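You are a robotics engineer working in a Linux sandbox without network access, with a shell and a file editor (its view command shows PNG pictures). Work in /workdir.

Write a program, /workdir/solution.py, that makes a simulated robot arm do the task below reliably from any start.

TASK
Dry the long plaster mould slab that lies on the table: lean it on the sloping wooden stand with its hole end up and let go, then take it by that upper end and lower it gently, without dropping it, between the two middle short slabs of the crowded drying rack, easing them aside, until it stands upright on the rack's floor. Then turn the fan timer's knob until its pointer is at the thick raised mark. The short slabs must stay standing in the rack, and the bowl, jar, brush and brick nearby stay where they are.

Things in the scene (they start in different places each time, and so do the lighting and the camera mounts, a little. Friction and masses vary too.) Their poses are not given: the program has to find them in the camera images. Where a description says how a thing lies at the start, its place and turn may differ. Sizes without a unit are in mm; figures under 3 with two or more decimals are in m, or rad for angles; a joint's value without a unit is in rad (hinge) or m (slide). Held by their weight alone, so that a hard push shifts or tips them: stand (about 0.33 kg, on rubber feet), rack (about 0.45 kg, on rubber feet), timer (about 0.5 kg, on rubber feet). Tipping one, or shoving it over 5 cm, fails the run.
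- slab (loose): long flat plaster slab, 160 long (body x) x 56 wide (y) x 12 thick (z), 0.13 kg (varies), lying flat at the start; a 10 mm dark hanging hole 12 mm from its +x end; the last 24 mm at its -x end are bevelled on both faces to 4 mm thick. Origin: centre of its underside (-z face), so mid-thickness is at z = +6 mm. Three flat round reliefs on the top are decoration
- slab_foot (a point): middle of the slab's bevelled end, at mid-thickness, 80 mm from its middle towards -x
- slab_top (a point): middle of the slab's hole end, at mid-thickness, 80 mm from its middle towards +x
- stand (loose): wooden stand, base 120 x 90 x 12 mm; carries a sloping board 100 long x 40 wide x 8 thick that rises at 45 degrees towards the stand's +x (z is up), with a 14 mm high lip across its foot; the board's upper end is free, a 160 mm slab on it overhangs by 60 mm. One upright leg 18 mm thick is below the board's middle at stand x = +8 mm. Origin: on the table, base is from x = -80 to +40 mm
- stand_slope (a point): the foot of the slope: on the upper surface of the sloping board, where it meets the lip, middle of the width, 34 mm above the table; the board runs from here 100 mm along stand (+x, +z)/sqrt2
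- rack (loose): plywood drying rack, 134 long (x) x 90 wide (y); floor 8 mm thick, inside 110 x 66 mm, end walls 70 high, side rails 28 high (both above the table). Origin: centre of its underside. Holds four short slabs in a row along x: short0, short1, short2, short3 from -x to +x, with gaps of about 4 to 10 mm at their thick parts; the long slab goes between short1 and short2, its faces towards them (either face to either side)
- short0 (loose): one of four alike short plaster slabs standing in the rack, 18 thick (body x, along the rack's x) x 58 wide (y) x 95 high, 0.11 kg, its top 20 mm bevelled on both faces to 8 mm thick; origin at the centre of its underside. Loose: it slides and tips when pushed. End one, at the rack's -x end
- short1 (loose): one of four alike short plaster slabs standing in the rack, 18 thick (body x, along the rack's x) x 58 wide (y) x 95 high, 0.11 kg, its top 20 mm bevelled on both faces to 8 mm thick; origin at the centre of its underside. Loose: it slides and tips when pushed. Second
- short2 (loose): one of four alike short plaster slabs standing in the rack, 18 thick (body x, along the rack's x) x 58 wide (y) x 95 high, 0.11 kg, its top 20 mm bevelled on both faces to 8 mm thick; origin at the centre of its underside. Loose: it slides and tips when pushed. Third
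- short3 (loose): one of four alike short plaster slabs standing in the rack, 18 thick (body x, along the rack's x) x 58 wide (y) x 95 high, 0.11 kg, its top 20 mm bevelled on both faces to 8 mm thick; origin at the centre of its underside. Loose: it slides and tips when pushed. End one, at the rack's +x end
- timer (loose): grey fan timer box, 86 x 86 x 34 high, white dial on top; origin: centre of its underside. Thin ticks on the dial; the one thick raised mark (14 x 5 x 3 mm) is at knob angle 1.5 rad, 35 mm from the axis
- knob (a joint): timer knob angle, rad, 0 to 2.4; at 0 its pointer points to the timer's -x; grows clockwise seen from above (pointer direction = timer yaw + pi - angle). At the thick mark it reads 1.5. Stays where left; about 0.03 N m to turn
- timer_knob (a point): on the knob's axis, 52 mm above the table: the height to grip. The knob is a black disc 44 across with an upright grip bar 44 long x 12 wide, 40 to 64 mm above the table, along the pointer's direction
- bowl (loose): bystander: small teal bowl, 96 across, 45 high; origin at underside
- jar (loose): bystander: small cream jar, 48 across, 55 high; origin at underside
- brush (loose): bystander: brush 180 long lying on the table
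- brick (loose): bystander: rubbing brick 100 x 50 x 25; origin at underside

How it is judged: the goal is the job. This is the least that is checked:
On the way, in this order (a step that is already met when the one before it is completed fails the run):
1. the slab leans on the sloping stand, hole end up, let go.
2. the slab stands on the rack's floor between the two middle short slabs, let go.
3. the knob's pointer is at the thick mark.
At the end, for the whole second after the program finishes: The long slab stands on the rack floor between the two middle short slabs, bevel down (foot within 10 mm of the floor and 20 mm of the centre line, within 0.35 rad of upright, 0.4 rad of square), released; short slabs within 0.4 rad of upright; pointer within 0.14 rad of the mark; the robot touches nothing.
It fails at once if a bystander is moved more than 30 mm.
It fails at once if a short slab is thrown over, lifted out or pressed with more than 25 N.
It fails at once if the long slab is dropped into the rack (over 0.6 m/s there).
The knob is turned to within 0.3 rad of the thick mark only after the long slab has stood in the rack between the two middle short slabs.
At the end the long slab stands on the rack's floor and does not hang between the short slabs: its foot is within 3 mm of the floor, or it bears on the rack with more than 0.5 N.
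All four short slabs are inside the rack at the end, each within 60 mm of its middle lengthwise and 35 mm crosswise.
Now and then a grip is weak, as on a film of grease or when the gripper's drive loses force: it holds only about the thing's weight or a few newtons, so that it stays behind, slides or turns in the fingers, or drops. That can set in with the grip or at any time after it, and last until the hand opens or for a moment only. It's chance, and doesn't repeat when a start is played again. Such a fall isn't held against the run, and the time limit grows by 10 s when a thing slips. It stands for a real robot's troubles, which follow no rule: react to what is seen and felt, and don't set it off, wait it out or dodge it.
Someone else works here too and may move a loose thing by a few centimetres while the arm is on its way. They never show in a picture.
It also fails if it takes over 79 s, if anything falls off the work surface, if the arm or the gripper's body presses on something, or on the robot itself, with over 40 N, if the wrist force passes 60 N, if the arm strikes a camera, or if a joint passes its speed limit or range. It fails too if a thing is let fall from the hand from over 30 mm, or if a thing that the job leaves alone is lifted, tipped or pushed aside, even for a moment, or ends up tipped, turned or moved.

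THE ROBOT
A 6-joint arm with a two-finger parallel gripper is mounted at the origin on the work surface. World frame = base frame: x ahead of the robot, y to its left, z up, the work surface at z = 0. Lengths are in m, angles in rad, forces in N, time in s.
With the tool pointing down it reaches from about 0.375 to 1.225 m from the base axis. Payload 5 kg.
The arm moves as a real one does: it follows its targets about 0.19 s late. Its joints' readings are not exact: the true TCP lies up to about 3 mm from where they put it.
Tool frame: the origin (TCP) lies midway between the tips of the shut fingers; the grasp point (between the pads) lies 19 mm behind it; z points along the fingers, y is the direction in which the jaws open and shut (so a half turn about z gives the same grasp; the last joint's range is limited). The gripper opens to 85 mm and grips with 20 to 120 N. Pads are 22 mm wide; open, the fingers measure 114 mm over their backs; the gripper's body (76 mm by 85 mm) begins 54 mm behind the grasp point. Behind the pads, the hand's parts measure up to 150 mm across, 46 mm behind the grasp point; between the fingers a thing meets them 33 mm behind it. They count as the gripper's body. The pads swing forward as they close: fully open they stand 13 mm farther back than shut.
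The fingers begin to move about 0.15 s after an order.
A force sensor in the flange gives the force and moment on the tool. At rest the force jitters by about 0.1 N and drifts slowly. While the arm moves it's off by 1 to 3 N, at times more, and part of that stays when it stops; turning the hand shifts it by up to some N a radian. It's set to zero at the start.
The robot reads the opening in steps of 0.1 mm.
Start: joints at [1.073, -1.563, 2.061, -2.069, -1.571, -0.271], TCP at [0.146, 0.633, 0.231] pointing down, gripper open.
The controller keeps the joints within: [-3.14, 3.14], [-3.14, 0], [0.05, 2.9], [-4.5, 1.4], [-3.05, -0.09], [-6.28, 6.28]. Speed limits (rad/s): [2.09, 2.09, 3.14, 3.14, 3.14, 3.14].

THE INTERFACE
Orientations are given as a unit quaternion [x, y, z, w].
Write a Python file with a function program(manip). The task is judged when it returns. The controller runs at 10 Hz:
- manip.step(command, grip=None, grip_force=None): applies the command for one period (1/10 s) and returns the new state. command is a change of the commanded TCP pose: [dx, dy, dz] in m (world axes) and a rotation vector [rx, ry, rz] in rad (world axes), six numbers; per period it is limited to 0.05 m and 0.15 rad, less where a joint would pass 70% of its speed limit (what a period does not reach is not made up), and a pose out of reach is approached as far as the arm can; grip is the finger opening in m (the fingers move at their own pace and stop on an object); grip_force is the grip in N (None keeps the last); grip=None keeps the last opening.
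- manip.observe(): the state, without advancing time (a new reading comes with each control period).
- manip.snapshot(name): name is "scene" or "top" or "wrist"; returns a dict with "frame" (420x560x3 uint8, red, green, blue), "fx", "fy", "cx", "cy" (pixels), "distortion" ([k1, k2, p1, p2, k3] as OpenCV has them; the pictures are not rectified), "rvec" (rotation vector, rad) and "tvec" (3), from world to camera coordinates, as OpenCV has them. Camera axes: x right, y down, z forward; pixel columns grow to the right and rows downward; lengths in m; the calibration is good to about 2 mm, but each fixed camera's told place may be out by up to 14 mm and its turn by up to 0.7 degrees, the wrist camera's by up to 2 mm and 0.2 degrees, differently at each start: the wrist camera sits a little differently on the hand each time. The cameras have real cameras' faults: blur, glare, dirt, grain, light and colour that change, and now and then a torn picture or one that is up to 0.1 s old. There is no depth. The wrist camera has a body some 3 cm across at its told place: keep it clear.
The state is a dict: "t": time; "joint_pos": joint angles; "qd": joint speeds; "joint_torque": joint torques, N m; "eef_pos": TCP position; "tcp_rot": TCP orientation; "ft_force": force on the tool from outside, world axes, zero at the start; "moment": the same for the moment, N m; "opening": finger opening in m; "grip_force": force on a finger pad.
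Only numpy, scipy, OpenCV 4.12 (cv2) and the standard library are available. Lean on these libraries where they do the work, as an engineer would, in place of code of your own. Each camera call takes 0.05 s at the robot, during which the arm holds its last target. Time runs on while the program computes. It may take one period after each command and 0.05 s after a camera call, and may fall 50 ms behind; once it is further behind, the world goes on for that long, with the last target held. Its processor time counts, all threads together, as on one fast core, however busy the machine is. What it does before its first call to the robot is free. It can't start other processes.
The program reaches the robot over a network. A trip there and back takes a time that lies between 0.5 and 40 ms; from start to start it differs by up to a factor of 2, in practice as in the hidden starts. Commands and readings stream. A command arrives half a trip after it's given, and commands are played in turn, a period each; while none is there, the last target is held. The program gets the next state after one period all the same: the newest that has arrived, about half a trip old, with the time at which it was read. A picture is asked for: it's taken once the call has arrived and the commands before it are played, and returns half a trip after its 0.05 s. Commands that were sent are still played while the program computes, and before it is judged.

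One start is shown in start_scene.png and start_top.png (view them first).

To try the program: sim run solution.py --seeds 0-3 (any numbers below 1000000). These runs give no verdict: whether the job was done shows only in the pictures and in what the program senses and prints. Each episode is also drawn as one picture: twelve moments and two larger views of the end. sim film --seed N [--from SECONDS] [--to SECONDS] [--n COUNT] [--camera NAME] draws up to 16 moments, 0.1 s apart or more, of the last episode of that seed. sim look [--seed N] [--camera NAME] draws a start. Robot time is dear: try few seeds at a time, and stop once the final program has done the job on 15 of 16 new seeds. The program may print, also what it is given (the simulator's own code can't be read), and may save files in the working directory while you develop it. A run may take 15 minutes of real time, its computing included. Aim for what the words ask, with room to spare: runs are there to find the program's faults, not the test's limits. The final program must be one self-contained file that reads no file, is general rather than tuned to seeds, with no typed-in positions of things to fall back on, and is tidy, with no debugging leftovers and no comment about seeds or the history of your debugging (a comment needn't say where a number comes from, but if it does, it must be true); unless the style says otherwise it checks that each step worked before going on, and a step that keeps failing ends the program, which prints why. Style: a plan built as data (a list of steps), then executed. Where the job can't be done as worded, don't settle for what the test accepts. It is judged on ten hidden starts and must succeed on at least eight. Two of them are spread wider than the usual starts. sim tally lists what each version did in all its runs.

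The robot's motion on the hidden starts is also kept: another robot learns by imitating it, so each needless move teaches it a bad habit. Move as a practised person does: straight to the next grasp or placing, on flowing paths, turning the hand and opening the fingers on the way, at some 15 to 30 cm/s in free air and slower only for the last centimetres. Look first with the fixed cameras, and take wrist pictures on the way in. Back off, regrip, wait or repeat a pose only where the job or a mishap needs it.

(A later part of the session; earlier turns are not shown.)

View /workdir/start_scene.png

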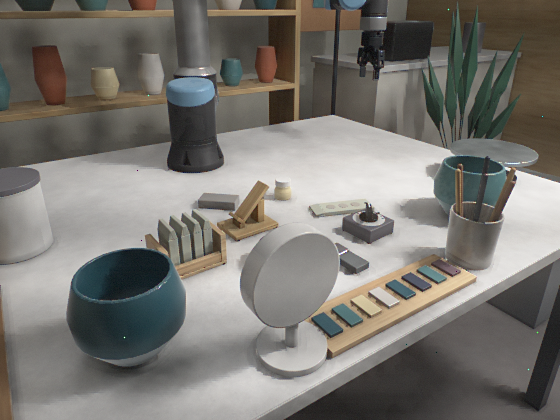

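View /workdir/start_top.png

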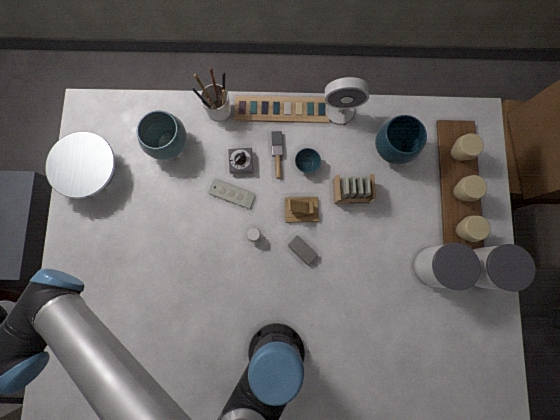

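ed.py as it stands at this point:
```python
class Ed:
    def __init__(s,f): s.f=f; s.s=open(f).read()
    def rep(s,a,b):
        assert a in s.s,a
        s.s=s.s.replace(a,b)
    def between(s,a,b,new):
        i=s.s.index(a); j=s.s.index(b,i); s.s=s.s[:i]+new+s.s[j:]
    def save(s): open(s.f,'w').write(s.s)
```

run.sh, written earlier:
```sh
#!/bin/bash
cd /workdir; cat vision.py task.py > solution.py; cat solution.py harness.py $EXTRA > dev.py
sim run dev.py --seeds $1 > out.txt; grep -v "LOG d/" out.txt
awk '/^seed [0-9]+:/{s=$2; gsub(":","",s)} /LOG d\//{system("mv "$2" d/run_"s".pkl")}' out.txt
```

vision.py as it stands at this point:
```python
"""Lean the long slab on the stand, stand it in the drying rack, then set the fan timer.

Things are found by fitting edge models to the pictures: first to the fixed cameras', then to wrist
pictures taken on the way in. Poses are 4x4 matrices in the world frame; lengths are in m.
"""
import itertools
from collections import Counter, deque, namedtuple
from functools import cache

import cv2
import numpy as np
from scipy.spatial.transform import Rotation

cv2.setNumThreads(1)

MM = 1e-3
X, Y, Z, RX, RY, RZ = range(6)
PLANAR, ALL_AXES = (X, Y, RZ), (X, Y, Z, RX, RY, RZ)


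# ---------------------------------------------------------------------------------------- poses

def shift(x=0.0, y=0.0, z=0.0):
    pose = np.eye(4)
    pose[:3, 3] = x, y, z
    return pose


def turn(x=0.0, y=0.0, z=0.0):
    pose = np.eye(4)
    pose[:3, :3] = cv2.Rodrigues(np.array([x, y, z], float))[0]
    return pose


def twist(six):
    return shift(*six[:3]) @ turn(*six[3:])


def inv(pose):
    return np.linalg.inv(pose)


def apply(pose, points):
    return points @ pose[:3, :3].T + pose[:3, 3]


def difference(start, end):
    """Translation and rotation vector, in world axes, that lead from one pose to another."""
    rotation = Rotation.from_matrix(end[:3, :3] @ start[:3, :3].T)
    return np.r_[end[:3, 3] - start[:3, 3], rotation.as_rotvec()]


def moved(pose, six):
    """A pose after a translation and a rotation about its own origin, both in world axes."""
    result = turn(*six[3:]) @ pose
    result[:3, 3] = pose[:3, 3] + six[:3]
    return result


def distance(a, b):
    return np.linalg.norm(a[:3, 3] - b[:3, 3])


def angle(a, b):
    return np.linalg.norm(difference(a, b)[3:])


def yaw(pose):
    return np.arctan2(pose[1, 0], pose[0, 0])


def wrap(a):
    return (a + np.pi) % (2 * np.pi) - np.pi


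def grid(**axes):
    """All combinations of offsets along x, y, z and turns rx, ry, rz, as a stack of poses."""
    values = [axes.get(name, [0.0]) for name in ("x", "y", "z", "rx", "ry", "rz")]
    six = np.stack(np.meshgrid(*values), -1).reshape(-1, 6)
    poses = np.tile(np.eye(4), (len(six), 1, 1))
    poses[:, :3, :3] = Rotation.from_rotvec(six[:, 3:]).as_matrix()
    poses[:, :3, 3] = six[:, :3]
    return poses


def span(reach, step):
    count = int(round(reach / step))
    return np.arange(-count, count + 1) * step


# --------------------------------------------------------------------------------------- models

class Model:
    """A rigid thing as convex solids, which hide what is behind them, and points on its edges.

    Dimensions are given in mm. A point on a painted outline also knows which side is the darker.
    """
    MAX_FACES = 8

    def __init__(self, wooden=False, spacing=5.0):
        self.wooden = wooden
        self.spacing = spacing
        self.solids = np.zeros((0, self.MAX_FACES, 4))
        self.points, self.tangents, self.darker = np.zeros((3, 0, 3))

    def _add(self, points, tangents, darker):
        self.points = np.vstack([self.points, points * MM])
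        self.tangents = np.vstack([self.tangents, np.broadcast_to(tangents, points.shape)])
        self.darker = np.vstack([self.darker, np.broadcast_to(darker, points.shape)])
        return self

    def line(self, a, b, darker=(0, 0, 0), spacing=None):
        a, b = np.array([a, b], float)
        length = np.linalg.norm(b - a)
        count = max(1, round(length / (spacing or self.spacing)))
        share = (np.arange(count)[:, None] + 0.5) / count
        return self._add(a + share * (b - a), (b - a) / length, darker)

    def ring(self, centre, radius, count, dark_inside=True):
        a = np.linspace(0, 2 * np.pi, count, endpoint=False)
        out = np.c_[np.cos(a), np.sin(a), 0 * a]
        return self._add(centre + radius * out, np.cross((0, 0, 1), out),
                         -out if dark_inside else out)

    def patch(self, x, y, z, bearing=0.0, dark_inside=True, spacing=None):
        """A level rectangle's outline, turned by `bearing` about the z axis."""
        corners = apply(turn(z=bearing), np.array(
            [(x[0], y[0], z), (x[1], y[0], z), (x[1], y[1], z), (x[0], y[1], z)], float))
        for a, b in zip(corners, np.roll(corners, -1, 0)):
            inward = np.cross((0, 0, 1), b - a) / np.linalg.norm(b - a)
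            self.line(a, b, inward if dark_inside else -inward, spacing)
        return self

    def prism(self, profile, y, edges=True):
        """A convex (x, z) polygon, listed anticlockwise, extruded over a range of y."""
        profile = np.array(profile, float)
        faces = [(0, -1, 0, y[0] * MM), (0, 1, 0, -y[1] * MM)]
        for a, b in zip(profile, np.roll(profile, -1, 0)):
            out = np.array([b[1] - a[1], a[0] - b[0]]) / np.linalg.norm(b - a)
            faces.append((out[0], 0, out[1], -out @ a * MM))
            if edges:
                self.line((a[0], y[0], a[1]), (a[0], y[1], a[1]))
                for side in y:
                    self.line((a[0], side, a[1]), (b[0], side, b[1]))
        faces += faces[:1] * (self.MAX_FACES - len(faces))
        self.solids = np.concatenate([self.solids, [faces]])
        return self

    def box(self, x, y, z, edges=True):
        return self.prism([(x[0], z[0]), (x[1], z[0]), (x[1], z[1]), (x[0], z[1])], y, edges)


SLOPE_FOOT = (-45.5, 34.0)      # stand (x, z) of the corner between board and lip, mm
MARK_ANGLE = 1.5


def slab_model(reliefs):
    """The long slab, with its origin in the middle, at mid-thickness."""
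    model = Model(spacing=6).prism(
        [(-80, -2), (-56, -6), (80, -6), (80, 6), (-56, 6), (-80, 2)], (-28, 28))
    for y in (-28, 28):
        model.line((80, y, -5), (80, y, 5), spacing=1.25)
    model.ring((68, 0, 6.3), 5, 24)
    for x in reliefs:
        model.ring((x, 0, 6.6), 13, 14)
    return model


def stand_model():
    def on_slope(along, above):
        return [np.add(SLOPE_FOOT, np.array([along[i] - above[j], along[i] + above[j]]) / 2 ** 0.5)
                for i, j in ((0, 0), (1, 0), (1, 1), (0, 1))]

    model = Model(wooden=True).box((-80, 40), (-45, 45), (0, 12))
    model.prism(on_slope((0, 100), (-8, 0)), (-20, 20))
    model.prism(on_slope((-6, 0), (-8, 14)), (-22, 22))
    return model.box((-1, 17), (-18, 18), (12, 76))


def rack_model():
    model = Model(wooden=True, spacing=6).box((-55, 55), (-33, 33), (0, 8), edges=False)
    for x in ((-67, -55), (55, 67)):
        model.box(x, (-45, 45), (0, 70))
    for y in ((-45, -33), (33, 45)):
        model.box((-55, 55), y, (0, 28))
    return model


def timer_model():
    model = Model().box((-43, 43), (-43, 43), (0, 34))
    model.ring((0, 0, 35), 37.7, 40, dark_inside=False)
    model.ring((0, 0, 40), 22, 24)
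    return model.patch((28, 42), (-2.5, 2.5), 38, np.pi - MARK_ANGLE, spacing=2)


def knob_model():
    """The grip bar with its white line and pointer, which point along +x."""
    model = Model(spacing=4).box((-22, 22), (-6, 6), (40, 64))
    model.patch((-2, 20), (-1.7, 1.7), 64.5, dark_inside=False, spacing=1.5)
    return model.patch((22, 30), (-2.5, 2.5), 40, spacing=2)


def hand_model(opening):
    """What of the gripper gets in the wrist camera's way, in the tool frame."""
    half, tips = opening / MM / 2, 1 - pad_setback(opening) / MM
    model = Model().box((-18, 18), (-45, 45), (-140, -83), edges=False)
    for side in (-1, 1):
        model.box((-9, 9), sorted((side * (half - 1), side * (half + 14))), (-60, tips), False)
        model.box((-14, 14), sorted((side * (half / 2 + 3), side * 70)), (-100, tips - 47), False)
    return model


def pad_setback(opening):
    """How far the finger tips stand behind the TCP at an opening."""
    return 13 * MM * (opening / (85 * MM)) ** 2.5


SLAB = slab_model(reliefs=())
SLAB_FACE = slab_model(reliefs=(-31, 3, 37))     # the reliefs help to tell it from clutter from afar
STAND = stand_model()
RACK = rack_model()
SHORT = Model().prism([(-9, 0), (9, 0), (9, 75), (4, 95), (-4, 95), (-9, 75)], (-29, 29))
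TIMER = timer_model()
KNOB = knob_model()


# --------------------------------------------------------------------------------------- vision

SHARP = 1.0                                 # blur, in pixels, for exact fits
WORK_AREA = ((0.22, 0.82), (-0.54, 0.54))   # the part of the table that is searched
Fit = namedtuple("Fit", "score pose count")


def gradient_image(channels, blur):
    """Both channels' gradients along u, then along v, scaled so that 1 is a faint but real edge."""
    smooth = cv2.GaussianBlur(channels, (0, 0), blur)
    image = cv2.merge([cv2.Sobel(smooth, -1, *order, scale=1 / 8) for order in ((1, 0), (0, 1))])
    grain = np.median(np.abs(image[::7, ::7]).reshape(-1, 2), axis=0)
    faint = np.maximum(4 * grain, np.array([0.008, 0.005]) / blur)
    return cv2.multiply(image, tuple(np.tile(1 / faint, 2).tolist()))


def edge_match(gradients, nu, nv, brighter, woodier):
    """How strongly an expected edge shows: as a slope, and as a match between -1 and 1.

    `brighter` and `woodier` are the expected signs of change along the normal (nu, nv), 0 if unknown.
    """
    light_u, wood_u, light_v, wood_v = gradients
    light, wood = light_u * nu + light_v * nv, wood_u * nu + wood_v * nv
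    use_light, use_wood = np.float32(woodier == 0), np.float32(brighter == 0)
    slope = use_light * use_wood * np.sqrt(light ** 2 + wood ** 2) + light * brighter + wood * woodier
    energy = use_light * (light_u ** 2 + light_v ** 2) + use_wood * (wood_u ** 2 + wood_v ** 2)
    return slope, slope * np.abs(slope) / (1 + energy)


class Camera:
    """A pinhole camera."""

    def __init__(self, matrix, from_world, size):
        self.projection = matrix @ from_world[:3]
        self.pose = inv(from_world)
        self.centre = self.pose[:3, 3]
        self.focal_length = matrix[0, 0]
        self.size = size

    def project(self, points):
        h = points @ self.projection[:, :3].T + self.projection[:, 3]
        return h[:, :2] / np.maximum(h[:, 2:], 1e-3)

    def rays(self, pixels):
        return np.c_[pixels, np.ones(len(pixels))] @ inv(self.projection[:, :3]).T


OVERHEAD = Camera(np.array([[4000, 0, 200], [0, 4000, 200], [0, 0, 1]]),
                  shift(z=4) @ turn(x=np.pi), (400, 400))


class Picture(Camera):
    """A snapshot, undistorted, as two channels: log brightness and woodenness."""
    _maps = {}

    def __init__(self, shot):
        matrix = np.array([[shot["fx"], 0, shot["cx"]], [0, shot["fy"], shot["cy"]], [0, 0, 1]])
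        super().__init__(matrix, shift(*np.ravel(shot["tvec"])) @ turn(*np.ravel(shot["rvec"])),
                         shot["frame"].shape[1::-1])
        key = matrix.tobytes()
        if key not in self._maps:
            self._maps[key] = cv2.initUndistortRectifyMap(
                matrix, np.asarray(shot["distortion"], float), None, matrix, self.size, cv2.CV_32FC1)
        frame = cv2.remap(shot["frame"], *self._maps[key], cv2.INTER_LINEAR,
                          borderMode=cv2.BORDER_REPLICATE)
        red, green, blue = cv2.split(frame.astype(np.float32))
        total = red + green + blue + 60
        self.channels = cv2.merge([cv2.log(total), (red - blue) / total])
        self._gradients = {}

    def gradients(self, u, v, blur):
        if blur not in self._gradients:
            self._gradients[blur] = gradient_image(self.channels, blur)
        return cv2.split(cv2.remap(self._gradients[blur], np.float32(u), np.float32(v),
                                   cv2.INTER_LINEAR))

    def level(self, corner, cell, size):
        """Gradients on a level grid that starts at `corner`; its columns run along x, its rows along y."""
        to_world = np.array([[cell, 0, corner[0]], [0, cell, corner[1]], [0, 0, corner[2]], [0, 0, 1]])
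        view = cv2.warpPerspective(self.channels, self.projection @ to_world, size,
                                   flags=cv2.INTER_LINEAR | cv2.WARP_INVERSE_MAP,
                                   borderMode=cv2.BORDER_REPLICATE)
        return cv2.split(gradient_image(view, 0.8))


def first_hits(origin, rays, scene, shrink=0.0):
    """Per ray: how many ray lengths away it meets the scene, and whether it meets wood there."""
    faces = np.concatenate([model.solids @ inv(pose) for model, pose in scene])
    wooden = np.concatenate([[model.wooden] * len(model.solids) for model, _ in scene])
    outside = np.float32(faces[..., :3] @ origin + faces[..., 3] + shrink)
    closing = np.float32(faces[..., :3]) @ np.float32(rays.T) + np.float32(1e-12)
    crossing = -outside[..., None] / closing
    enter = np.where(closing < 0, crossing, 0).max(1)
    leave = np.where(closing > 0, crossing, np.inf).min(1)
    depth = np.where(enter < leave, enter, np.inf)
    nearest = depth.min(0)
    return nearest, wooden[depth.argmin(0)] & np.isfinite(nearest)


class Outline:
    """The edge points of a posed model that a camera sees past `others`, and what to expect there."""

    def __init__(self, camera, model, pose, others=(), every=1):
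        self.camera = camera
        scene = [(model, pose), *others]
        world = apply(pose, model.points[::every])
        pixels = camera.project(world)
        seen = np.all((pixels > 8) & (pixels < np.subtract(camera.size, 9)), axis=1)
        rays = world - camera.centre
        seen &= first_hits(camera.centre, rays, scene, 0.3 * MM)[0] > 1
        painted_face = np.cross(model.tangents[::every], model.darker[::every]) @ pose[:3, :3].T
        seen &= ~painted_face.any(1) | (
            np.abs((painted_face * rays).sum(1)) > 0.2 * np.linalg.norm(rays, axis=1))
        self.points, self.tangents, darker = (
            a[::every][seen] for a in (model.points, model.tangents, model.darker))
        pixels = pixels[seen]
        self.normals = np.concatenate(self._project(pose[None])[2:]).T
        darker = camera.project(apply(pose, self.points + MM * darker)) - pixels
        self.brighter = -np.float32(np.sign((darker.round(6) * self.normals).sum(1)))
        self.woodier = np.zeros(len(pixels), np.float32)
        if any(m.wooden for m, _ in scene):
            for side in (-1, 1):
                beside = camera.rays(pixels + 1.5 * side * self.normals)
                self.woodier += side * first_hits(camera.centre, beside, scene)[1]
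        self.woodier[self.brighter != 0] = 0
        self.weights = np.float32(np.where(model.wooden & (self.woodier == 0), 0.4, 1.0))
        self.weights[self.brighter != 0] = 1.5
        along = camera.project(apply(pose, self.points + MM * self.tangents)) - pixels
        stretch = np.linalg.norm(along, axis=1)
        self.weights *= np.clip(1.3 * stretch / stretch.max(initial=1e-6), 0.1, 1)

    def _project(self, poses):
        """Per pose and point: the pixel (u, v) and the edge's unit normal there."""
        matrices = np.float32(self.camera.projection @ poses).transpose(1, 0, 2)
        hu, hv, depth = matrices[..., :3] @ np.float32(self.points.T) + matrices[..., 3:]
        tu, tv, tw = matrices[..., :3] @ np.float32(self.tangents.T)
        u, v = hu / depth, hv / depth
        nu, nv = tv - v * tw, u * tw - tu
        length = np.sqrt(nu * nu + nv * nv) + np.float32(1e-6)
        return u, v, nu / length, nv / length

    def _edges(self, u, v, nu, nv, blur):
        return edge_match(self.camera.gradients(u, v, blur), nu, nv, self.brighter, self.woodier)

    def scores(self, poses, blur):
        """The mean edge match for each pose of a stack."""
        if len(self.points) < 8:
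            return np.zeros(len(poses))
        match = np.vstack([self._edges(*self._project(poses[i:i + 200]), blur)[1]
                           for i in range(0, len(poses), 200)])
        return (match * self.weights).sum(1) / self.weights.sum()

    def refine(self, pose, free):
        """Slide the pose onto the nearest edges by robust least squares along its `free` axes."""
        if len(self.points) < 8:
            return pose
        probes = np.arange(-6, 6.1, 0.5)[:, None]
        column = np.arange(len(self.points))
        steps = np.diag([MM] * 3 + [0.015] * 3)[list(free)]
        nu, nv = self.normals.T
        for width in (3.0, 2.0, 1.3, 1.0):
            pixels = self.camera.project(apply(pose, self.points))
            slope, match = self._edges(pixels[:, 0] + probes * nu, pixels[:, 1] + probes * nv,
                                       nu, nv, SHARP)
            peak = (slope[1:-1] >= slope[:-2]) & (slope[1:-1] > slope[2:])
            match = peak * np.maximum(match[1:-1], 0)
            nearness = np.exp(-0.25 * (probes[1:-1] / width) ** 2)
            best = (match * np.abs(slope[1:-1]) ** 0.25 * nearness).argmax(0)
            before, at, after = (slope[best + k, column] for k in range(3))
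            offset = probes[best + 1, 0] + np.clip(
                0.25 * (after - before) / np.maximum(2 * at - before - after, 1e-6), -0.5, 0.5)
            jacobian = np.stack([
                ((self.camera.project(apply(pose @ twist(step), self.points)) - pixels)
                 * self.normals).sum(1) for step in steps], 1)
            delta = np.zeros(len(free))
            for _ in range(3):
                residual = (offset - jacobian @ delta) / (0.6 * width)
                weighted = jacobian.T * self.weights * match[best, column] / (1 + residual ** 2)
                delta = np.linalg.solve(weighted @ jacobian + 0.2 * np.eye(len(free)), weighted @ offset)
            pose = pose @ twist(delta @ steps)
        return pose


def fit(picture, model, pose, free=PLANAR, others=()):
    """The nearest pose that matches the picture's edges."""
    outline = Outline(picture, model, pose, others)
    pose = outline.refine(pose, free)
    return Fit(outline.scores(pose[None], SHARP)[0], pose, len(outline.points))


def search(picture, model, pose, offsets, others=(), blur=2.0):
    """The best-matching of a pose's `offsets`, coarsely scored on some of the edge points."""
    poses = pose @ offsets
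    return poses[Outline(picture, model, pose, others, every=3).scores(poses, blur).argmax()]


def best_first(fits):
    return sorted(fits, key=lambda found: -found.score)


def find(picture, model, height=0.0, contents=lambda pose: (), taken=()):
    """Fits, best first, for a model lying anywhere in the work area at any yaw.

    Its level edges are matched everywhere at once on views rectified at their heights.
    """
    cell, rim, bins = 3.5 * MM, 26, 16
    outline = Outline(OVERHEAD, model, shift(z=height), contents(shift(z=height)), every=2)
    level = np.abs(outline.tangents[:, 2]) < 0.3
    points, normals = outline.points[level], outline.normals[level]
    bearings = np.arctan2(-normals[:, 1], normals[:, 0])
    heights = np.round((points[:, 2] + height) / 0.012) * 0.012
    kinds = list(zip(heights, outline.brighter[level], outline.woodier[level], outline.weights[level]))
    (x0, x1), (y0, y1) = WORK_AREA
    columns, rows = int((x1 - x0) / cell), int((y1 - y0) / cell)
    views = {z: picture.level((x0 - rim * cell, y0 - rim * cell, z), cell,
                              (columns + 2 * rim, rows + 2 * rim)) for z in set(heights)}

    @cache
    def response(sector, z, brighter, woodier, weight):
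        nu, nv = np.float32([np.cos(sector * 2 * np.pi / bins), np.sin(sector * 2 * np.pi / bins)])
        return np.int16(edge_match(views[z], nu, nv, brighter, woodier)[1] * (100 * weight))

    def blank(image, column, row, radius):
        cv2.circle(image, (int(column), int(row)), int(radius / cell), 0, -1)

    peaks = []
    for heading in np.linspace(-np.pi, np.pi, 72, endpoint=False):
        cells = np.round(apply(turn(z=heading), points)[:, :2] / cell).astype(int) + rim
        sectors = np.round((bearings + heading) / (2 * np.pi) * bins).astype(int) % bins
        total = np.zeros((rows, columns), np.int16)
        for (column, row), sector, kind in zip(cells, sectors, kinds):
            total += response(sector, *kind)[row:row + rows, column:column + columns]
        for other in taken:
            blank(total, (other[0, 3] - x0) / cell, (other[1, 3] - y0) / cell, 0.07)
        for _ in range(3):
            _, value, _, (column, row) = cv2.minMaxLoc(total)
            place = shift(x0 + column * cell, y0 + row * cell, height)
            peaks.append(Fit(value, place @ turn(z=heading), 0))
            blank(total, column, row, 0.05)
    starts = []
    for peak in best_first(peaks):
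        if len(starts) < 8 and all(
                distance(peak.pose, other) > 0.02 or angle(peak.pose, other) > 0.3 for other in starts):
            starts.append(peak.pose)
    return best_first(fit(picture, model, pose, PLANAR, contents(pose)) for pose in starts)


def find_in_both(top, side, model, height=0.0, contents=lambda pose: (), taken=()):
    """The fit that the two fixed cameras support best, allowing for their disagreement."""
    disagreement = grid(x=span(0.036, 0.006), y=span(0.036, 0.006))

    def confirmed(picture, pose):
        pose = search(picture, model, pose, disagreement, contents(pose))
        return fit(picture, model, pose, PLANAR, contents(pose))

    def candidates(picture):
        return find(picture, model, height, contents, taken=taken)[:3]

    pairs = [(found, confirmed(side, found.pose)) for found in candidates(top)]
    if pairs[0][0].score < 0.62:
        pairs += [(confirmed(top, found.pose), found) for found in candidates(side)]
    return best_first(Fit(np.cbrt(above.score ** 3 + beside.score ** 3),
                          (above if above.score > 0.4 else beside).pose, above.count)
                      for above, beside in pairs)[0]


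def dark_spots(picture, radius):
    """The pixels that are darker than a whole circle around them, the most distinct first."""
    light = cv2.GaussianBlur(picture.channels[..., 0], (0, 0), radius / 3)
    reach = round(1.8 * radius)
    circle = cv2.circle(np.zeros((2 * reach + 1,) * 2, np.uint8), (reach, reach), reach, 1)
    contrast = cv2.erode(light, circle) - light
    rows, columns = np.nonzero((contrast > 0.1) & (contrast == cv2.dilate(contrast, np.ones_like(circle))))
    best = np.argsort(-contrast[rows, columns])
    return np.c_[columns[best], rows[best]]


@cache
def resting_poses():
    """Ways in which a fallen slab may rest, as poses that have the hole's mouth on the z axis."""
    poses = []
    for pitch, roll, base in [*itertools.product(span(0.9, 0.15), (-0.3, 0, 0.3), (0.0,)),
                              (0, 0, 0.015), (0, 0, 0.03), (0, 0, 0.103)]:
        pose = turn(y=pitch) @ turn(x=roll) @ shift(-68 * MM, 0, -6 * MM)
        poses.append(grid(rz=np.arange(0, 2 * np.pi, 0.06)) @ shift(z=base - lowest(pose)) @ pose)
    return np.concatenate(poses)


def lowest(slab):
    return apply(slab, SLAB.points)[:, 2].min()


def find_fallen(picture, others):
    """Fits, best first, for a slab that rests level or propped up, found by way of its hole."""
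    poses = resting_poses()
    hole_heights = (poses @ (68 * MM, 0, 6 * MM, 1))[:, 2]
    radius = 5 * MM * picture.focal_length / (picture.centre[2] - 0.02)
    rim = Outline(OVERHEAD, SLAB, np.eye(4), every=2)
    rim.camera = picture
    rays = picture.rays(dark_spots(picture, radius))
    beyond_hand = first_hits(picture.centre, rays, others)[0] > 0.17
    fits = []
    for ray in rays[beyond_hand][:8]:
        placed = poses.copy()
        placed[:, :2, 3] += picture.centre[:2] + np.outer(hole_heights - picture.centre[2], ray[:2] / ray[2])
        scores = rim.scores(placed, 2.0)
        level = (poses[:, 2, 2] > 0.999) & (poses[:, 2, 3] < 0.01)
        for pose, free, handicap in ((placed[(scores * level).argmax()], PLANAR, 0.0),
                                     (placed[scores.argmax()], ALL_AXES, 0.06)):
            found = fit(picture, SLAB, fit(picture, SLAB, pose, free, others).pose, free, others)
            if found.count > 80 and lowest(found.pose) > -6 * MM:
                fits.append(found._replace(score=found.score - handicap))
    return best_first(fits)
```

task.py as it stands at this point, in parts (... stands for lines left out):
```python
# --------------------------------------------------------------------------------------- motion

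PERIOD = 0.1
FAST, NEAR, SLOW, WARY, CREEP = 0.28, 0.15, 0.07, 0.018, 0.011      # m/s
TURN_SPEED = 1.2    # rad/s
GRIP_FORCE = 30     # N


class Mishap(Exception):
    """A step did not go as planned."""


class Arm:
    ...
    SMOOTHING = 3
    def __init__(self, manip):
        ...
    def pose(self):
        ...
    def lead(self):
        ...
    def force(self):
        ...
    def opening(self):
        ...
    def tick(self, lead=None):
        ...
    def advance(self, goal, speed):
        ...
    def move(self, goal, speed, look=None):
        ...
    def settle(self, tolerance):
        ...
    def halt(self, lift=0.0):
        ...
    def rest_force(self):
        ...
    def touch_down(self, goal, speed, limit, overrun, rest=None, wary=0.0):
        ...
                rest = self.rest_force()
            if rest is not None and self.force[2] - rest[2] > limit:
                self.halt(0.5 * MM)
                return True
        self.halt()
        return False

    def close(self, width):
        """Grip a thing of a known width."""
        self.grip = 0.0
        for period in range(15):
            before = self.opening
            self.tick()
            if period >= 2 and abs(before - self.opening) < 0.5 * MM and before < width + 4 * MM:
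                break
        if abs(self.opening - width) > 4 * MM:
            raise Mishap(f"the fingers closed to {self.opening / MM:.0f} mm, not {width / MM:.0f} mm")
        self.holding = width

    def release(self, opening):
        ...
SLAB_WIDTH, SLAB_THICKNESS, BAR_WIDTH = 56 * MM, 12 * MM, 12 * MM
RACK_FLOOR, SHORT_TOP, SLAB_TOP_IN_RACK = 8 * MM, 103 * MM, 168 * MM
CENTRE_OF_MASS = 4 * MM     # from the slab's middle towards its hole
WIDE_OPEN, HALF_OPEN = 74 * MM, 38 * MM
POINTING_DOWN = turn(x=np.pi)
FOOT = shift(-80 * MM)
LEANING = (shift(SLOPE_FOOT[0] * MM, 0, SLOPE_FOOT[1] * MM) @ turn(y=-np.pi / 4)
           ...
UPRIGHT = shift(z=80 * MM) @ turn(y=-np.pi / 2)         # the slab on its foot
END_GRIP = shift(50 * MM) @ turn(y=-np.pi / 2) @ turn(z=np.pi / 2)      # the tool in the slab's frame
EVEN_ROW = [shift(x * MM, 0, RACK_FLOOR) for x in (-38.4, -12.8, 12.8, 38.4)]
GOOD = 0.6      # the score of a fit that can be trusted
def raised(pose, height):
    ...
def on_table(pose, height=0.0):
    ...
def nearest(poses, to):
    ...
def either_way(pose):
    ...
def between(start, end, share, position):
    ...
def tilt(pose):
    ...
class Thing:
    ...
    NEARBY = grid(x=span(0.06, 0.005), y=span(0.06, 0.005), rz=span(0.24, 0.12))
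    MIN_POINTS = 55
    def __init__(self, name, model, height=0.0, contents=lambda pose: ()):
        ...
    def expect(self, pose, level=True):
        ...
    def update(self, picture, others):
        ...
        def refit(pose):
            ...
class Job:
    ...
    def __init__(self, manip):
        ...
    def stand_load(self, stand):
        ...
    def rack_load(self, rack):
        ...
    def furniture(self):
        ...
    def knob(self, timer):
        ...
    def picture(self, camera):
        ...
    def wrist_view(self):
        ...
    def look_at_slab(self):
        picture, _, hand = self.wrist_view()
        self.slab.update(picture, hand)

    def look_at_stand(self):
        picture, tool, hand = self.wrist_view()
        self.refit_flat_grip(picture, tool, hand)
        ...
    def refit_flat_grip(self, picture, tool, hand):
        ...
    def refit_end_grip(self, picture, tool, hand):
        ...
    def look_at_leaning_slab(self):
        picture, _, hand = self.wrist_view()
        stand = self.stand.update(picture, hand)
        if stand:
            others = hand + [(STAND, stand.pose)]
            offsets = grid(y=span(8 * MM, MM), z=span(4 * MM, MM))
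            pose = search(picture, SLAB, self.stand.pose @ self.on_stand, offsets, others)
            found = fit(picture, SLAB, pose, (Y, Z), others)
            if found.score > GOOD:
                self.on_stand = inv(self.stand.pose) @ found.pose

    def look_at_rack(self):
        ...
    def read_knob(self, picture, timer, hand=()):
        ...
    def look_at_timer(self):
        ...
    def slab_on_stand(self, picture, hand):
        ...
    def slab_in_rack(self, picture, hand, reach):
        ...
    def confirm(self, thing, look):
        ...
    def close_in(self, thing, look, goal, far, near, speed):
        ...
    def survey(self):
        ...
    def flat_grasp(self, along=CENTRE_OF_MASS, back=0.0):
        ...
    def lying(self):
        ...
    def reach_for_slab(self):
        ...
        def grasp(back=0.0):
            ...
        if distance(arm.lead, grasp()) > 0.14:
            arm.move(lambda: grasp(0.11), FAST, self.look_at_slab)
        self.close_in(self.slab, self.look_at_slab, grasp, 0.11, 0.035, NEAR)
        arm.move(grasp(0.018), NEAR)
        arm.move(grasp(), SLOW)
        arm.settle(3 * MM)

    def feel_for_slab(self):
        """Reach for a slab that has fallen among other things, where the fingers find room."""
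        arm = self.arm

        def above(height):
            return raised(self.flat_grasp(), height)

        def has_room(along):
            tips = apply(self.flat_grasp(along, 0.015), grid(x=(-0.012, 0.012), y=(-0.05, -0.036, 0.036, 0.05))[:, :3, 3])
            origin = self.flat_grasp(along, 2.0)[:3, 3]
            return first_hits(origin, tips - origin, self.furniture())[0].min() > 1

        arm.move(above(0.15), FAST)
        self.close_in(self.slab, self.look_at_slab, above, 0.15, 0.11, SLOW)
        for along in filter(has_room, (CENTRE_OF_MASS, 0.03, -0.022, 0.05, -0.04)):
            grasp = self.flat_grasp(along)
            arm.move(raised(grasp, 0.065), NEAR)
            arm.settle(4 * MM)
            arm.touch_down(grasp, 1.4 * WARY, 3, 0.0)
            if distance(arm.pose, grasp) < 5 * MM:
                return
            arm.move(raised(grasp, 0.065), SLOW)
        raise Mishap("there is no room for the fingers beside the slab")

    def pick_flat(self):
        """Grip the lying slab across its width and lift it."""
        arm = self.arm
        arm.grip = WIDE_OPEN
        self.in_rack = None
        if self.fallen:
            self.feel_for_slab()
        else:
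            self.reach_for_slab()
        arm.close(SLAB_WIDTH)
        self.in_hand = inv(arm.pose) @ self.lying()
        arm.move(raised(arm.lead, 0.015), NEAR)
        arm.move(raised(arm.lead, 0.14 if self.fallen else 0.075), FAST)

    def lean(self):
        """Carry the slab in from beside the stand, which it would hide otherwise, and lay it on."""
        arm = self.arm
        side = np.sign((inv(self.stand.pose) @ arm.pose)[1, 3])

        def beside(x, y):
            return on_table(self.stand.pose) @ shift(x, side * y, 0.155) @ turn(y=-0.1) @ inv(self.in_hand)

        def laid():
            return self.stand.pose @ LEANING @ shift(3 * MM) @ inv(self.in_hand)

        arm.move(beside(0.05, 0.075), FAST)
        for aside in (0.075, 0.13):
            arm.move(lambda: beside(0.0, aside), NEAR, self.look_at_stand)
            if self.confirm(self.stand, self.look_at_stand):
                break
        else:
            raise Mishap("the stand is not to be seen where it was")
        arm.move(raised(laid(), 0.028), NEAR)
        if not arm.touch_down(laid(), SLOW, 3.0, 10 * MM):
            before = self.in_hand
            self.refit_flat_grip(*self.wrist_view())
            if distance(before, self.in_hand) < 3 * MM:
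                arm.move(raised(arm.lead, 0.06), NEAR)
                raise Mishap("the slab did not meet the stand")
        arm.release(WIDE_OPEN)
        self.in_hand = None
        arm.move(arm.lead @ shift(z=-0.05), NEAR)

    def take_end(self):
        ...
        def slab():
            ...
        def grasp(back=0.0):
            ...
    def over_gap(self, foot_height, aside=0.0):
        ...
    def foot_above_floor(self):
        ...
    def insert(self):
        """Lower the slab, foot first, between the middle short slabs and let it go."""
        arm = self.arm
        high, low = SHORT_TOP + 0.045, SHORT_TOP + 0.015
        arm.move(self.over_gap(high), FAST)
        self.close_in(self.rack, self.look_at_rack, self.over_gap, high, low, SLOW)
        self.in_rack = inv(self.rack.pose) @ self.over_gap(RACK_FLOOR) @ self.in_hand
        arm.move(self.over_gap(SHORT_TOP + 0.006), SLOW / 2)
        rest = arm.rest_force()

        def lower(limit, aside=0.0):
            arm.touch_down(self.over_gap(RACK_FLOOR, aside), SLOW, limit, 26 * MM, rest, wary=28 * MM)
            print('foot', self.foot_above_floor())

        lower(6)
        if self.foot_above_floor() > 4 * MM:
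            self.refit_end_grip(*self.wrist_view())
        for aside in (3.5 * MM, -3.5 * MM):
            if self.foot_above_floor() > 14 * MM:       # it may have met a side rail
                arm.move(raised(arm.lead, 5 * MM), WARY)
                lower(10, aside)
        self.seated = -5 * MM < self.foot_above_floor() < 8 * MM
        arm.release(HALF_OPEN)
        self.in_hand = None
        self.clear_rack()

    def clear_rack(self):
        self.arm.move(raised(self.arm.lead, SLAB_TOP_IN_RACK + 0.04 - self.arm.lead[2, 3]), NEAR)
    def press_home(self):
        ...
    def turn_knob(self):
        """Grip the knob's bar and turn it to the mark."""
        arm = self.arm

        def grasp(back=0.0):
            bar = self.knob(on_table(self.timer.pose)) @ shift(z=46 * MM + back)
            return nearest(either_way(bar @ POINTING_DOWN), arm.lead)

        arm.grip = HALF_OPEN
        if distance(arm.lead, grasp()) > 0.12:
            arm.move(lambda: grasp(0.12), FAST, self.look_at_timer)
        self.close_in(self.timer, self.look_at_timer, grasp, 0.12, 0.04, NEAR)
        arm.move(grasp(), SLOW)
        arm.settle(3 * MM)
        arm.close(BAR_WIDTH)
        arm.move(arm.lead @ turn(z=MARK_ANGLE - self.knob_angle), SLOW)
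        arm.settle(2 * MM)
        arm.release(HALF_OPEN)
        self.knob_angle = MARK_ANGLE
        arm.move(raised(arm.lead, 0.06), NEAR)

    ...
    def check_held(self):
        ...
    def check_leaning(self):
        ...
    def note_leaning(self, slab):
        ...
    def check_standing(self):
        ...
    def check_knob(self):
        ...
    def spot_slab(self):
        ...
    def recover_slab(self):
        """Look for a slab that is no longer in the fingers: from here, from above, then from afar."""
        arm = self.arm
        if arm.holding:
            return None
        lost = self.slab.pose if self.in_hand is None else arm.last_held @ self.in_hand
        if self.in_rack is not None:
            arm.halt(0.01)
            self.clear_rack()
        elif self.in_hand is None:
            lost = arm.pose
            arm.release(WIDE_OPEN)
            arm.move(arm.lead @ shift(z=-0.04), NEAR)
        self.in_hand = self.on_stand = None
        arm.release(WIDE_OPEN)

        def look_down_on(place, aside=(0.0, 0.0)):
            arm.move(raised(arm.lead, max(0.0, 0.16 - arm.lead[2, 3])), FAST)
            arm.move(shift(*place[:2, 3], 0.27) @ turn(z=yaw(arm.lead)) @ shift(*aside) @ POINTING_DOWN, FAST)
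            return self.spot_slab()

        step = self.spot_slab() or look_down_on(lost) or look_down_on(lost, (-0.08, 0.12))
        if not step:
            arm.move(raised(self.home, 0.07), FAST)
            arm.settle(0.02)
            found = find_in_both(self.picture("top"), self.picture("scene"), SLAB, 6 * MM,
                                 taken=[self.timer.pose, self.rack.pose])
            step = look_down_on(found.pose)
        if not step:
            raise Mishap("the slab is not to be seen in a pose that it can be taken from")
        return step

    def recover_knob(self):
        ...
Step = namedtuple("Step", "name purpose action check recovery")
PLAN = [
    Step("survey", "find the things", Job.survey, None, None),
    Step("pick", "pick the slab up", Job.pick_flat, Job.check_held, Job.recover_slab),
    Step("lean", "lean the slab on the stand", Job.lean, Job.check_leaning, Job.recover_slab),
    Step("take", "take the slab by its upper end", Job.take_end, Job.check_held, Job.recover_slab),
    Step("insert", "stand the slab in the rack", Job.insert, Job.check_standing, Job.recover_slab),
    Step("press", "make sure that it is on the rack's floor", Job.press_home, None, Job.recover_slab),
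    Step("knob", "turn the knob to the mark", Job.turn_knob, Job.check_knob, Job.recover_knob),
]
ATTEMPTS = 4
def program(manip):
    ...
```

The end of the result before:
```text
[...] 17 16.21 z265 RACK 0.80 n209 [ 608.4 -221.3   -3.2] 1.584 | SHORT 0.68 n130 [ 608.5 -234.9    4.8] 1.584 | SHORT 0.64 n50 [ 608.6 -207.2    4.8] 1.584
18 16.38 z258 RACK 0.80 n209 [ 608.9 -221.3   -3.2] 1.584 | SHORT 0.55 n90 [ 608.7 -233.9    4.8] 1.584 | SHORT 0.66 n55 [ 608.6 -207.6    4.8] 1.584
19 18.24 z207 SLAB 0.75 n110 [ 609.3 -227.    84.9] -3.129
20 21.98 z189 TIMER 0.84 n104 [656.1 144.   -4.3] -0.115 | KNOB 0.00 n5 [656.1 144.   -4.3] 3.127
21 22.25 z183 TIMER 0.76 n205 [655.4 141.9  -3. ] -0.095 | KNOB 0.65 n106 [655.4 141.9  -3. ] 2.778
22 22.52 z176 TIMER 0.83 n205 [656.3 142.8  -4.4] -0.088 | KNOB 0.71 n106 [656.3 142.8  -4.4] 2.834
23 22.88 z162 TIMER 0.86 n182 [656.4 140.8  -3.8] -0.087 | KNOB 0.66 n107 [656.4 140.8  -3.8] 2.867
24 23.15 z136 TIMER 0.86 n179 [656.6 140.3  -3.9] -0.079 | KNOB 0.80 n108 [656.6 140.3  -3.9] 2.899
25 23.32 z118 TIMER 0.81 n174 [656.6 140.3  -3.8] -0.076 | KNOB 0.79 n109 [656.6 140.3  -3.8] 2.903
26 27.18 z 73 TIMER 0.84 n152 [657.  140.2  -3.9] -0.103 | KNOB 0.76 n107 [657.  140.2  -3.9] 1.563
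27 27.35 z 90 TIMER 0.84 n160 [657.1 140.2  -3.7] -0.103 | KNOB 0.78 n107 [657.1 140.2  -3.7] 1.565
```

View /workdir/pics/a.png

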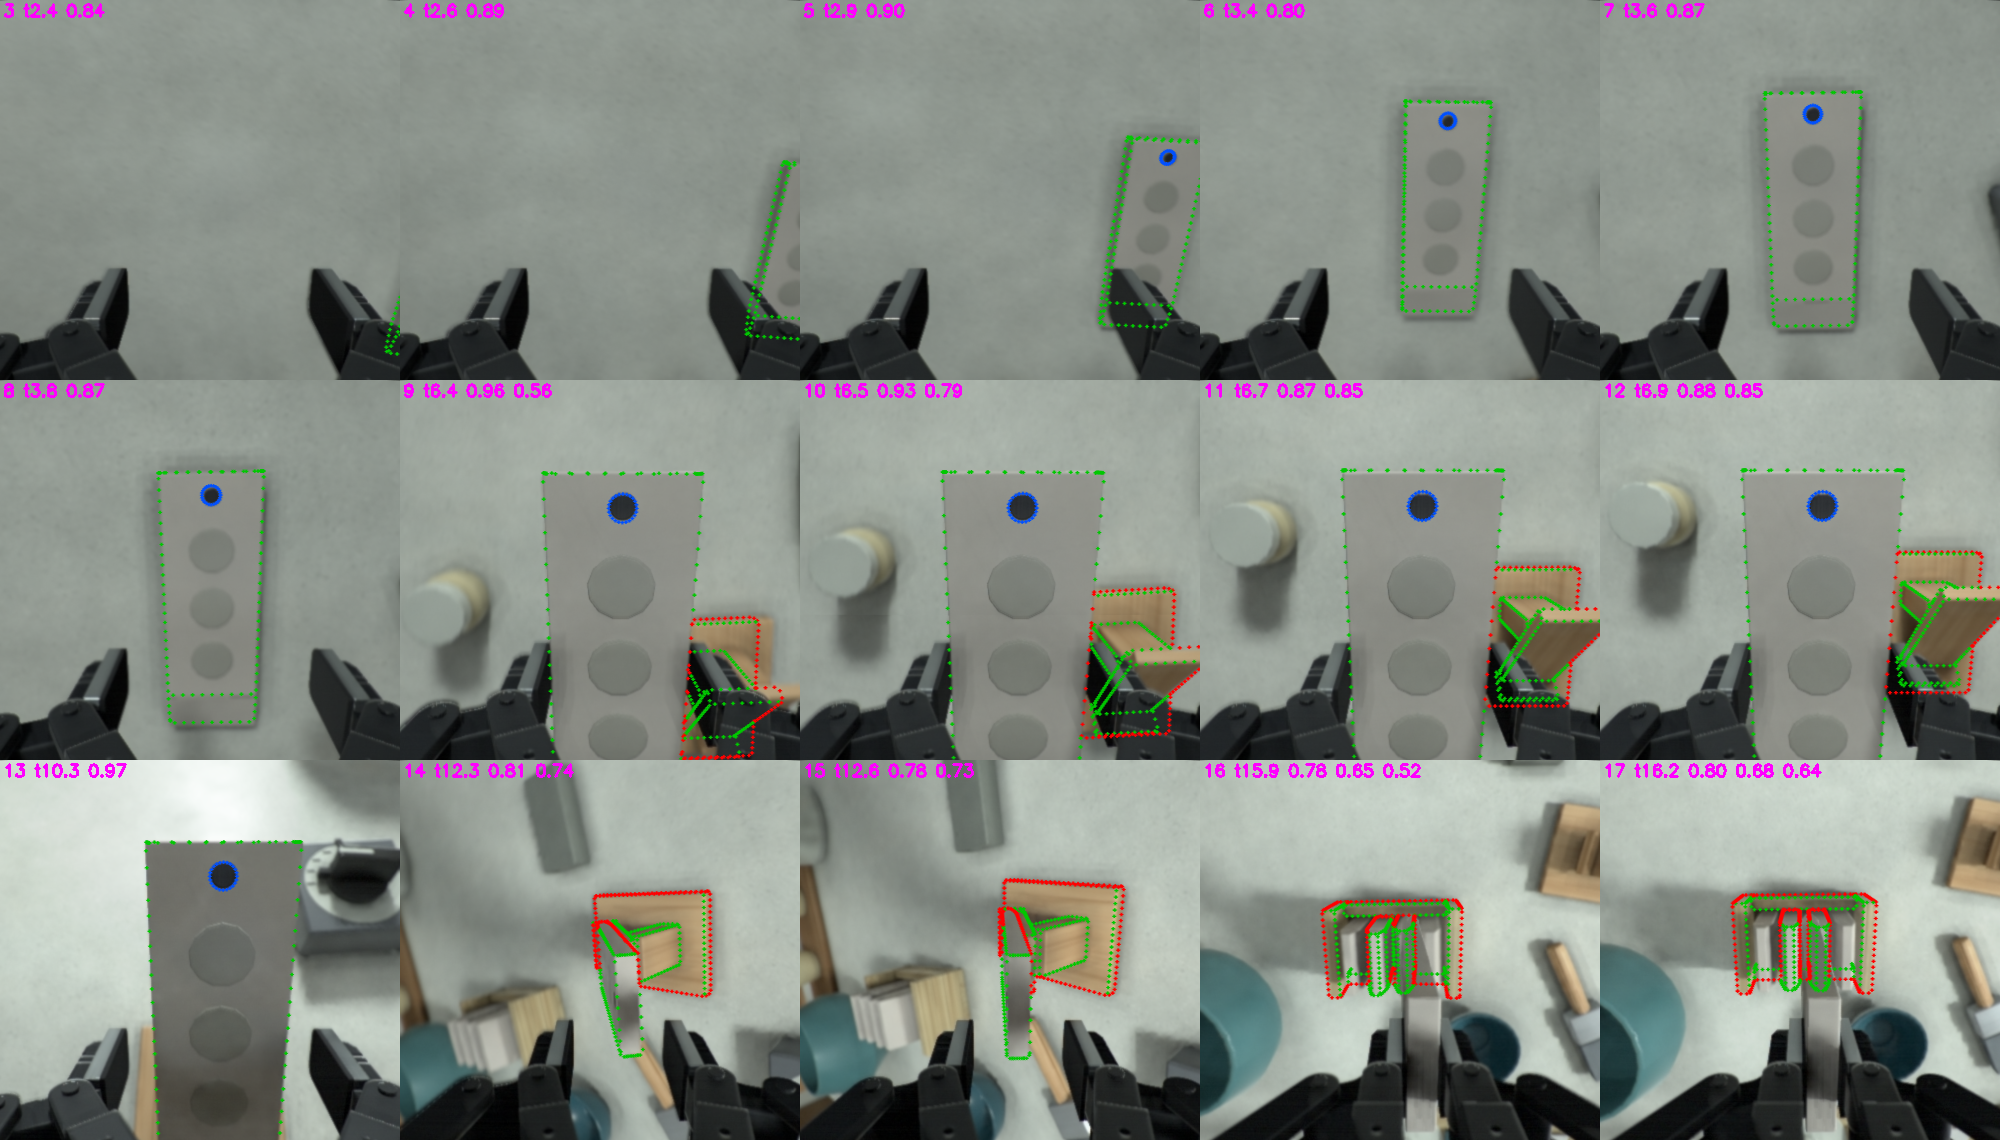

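```bash
cd /workdir && python3 - <<'E'
from ed import *
e=Ed('vision.py')
e.rep('''class Outline:''','''def clearance(points, scene):
    """A lower bound on how far the points keep from the scene; negative if one lies inside."""
    faces = np.concatenate([model.solids @ inv(pose) for model, pose in scene])
    return (faces[..., :3] @ points.T + faces[..., 3:]).max(1).min()


class Outline:''')
e.between("        level = (poses[:, 2, 2]","    return best_first(fits)",'''        level = (poses[:, 2, 2] > 0.999) & (poses[:, 2, 3] < 0.01)
        for kind, free, handicap in ((level, PLANAR, 0.0), (~level, ALL_AXES, 0.06)):
            found = Fit(0, placed[kind][scores[kind].argmax()], 0)
            for _ in range(3):
                found = fit(picture, SLAB, found.pose, free, others)
            if clearance(apply(found.pose, SLAB.points), others) < -3 * MM:
                handicap += 0.1
            if found.count > 80 and lowest(found.pose) > -4 * MM:
                fits.append(found._replace(score=found.score - handicap))
''')
e.rep('''def pad_setback(''','''def hand_points(opening):
    """Points on the outside of the open hand and its camera, in the tool frame."""
    half, tips = opening / MM / 2, -pad_setback(opening) / MM
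    sections = [(11, half, tips), (11, half + 8, tips), (11, half + 12, tips - 12),
                (14, half + 16, tips - 25), (18, 64, -46), (18, 74, -65), (18, 70, -85), (38, 43, -73)]
    fingers = [(x, y, z) for wide, out, z in sections for x in (-wide, 0, wide) for y in (-out, out)]
    return np.array([*fingers, *itertools.product((55, 95), (-28, 12), (-124,))]) * MM


def pad_setback(''')
e.save()
e=Ed('task.py')
e.between("    def halt(","    def close(",'''    def halt(self, away):
        """Stop where the hand is now. A brief order to go `away` takes up the arm's lag."""
        stop = self.pose
        self.trail.extend([shift(*away * 3 * MM) @ stop] * self.SMOOTHING)
        self.tick()
        self.trail.extend([shift(*away * 0.3 * MM) @ stop] * self.SMOOTHING)

    def mean_force(self):
        return np.median(self.forces, axis=0)

    def touch_down(self, goal, speed, limit, overrun, wary=0.0, gentle=np.inf, rest=None, up=UP):
        """Sink towards a pose where contact is expected, slowing to a creep, until it is felt.

        Contact is a force of `limit`, or a lasting one of `gentle` past the goal, over the sensor's
        reading at `rest`. From `wary` above the goal the hand is slow enough to stop on something
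        unexpected. Returns False if there is none by `overrun` past the goal.
        """
        def height(pose):
            return (pose[:3, 3] - goal[:3, 3]) @ up

        felt = False
        while not felt and height(self.pose) > -overrun and height(self.lead) > -overrun - 5 * MM:
            ahead = height(self.lead)
            pace = min(max(3 * (ahead - MM), CREEP), max(4 * (ahead - wary), WARY), speed)
            self.tick(shift(*up * (ahead - pace * PERIOD)) @ goal)
            if rest is None and angle(self.pose, goal) < 0.08:
                rest = self.mean_force()
            if rest is not None:
                felt = ((self.force - rest) @ up > limit
                        or height(self.pose) < 0 and (self.mean_force() - rest) @ up > gentle)
        print('touch %.1f' % (height(self.pose) / MM), felt)
        self.halt(up)
        return felt

''')
e.rep("GRIP_FORCE = 30     # N","GRIP_FORCE = 30     # N\nUP = np.array([0.0, 0.0, 1.0])")
e.rep("arm.rest_force()","arm.mean_force()")
e.rep("arm.halt(0.01)","arm.halt(UP)")
e.between("        if not arm.touch_down(laid()","            raise Mishap(\"the slab did not meet","""        if not arm.touch_down(laid(), SLOW, 3.0, 9 * MM, gentle=1.3):
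            arm.move(raised(arm.lead, 0.06), NEAR)
""")
e.rep('''                raise Mishap("the slab did not meet''','''            raise Mishap("the slab did not meet''') if '''                raise Mishap("the slab did not meet''' in e.s else 0
e.between("        def lower(limit","        arm.release(HALF_OPEN)",'''        def lower(limit, aside=0.0):
            goal = self.over_gap(RACK_FLOOR, aside)
            return arm.touch_down(goal, SLOW, limit, 26 * MM, wary=28 * MM, rest=rest)

        felt = lower(6)
        if self.foot_above_floor() > 8 * MM:
            self.refit_end_grip(*self.wrist_view())
        for aside in (3.5 * MM, -3.5 * MM):
            if self.foot_above_floor() > 14 * MM:       # it may have met a side rail
                arm.move(raised(arm.lead, 5 * MM), WARY)
                felt = lower(10, aside)
        self.seated = felt and self.foot_above_floor() < 8 * MM
''')
e.rep("        self.in_rack = inv(self.rack.pose) @ self.over_gap(RACK_FLOOR) @ self.in_hand\n","        self.in_rack = inv(self.rack.pose) @ self.over_gap(RACK_FLOOR) @ self.in_hand\n        self.seated = False\n")
e.between("    def feel_for_slab(","    def pick_flat(",'''    def roomy_grasps(self):
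        """Ways to grip a fallen slab that keep the hand off the known things, the plainest first."""
        furniture = self.furniture()
        way_in = np.vstack([hand_points(WIDE_OPEN) - (0, 0, back) for back in np.arange(0, 0.07, 0.01)])
        grasps = []
        for along, pitch, roll in itertools.product(np.arange(-0.05, 0.071, 0.015), span(0.6, 0.3), span(0.15, 0.15)):
            grasp = self.flat_grasp(along, 4 * MM * abs(pitch) + 10 * MM * abs(roll)) @ turn(x=roll, y=pitch)
            points = apply(grasp, way_in)
            room = clearance(points, furniture)
            if room > MM:
                effort = 10 * abs(along - CENTRE_OF_MASS) + abs(pitch) + 3 * abs(roll) + tilt(grasp @ POINTING_DOWN)
                grasps.append((effort - 100 * min(room, 8 * MM), grasp))
        return [grasp for _, grasp in sorted(grasps, key=lambda entry: entry[0])]

    def feel_for_slab(self):
        """Reach for a slab that has fallen among other things, where the hand finds room."""
        arm = self.arm

        def above(height):
            return shift(z=height) @ on_table(self.slab.pose, self.slab.pose[2, 3]) @ POINTING_DOWN

        arm.move(above(0.13), FAST)
        if self.spot_slab() != "pick":
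            raise Mishap("the slab is not to be seen where it was")
        blocked = []
        for grasp in self.roomy_grasps():
            if len(blocked) < 2 and all(distance(grasp, other) > 0.035 for other in blocked):
                arm.move(grasp @ shift(z=-0.11), NEAR)
                arm.move(grasp @ shift(z=-0.065), NEAR)
                arm.settle(4 * MM)
                arm.touch_down(grasp, 1.4 * WARY, 3, 0.0, up=-grasp[:3, 2])
                if distance(arm.pose, grasp) < 4 * MM:
                    return
                blocked.append(grasp)
                arm.move(grasp @ shift(z=-0.11), NEAR)
        raise Mishap("there is no room for the fingers beside the slab")

''')
e.rep('''        picture, _, hand = self.wrist_view()
        leaning = self.slab_on_stand(picture, hand)
''','''        picture, _, hand = self.wrist_view()
        for thing in (self.stand, self.rack):
            if distance(on_table(self.arm.pose), thing.pose) < 0.16:
                thing.update(picture, hand)
        leaning = self.slab_on_stand(picture, hand)
''')
e.rep('''        arm.move(raised(arm.lead, 0.015), NEAR)
        arm.move(raised(arm.lead, 0.14''','''        arm.move(arm.lead @ shift(z=-0.05 if self.fallen else -0.015), NEAR)
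        arm.move(raised(arm.lead, 0.1''')
e.save()
E
grep -n -B4 -A2 "did not meet" task.py
for c in "8 lean 17" "9 insert 3"; do set -- $c; echo "[('$2',$3)]" > inject.txt; EXTRA=inject.py ./run.sh $1 | grep -v -e flat -e slide| sed 's/np.float[0-9]*//g'; done
```

```text
490-            raise Mishap("the stand is not to be seen where it was")
491-        arm.move(raised(laid(), 0.028), NEAR)
492-        if not arm.touch_down(laid(), SLOW, 3.0, 9 * MM, gentle=1.3):
493-            arm.move(raised(arm.lead, 0.06), NEAR)
494:            raise Mishap("the slab did not meet the stand")
495-        arm.release(WIDE_OPEN)
496-        self.in_hand = None
seed 8: ran (25.87 s, 0.9 s of it while the program computed)
  peaks (forces smoothed over 0.04 s; joint_speed as a share of its limit): {'wrist_N': 18.03, 'joint_speed': 0.35}; upsets: ['slab was moved 16 mm at 2.2 s']
  printed:
    0.0 s: done: find the things
    4.8 s: done: pick the slab up
    7.2 s: could not lean the slab on the stand: the fingers lost their hold
    spot leaning 0.061426755 89
    spot lying []
    spot leaning 0.093353346 129
    spot lying [((0.88), 115, array([ 0.439, -0.026,  0.006]), (0.0)), ((0.51), 105, array([ 0.686, -0.043,  0.006]), (0.0))]
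    spot leaning 0.46274576 112
    spot lying [((0.85), 132, array([ 0.438, -0.025,  0.006]), (0.0)), ((0.29), 142, array([ 0.507, -0.014,  0.072]), (0.92))]
    touch -0.5 False
    16.1 s: done: pick the slab up
    19.0 s: could not lean the slab on the stand: the stand is not to be seen where it was
    21.8 s: could not lean the slab on the stand: the stand is not to be seen where it was
    24.6 s: could not lean the slab on the stand: the stand is not to be seen where it was
    Giving up after 4 attempts to lean the slab on the stand.
seed 8 drawn, picture: /workdir/pics/film_34_8.png
1 run
seed 9: ran (45.23 s, 1.06 s of it while the program computed)
  peaks (forces smoothed over 0.04 s; joint_speed as a share of its limit): {'wrist_N': 17.19, 'joint_speed': 0.44}; upsets: ['slab was moved 22 mm at 2.6 s']
  printed:
    0.0 s: done: find the things
    5.1 s: done: pick the slab up
    touch 1.1 True
    9.2 s: done: lean the slab on the stand
    13.4 s: done: take the slab by its upper end
    14.2 s: could not stand the slab in the rack: the fingers lost their hold
    spot leaning 0.29060632 71
    spot lying [((0.52), 87, array([ 0.708, -0.097,  0.006]), (0.0)), ((0.51), 92, array([ 0.678, -0.112,  0.036]), (0.36))]
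    spot leaning 0.13121176 154
    spot lying [((0.92), 145, array([ 0.43 , -0.015,  0.006]), (0.0)), ((0.56), 97, array([0.747, 0.037, 0.006]), (0.0))]
    spot leaning 0.39999098 118
    spot lying [((0.91), 136, array([ 0.431, -0.016,  0.006]), (0.0))]
    touch -0.6 False
    23.8 s: done: pick the slab up
    touch 1.1 True
    27.1 s: done: lean the slab on the stand
    31.3 s: done: take the slab by its upper end
    touch 0.3 True
    37.4 s: done: stand the slab in the rack
    37.4 s: done: make sure that it is on the rack's floor
    43.9 s: done: turn the knob to the mark
seed 9 drawn, picture: /workdir/pics/film_35_9.png
1 run
```

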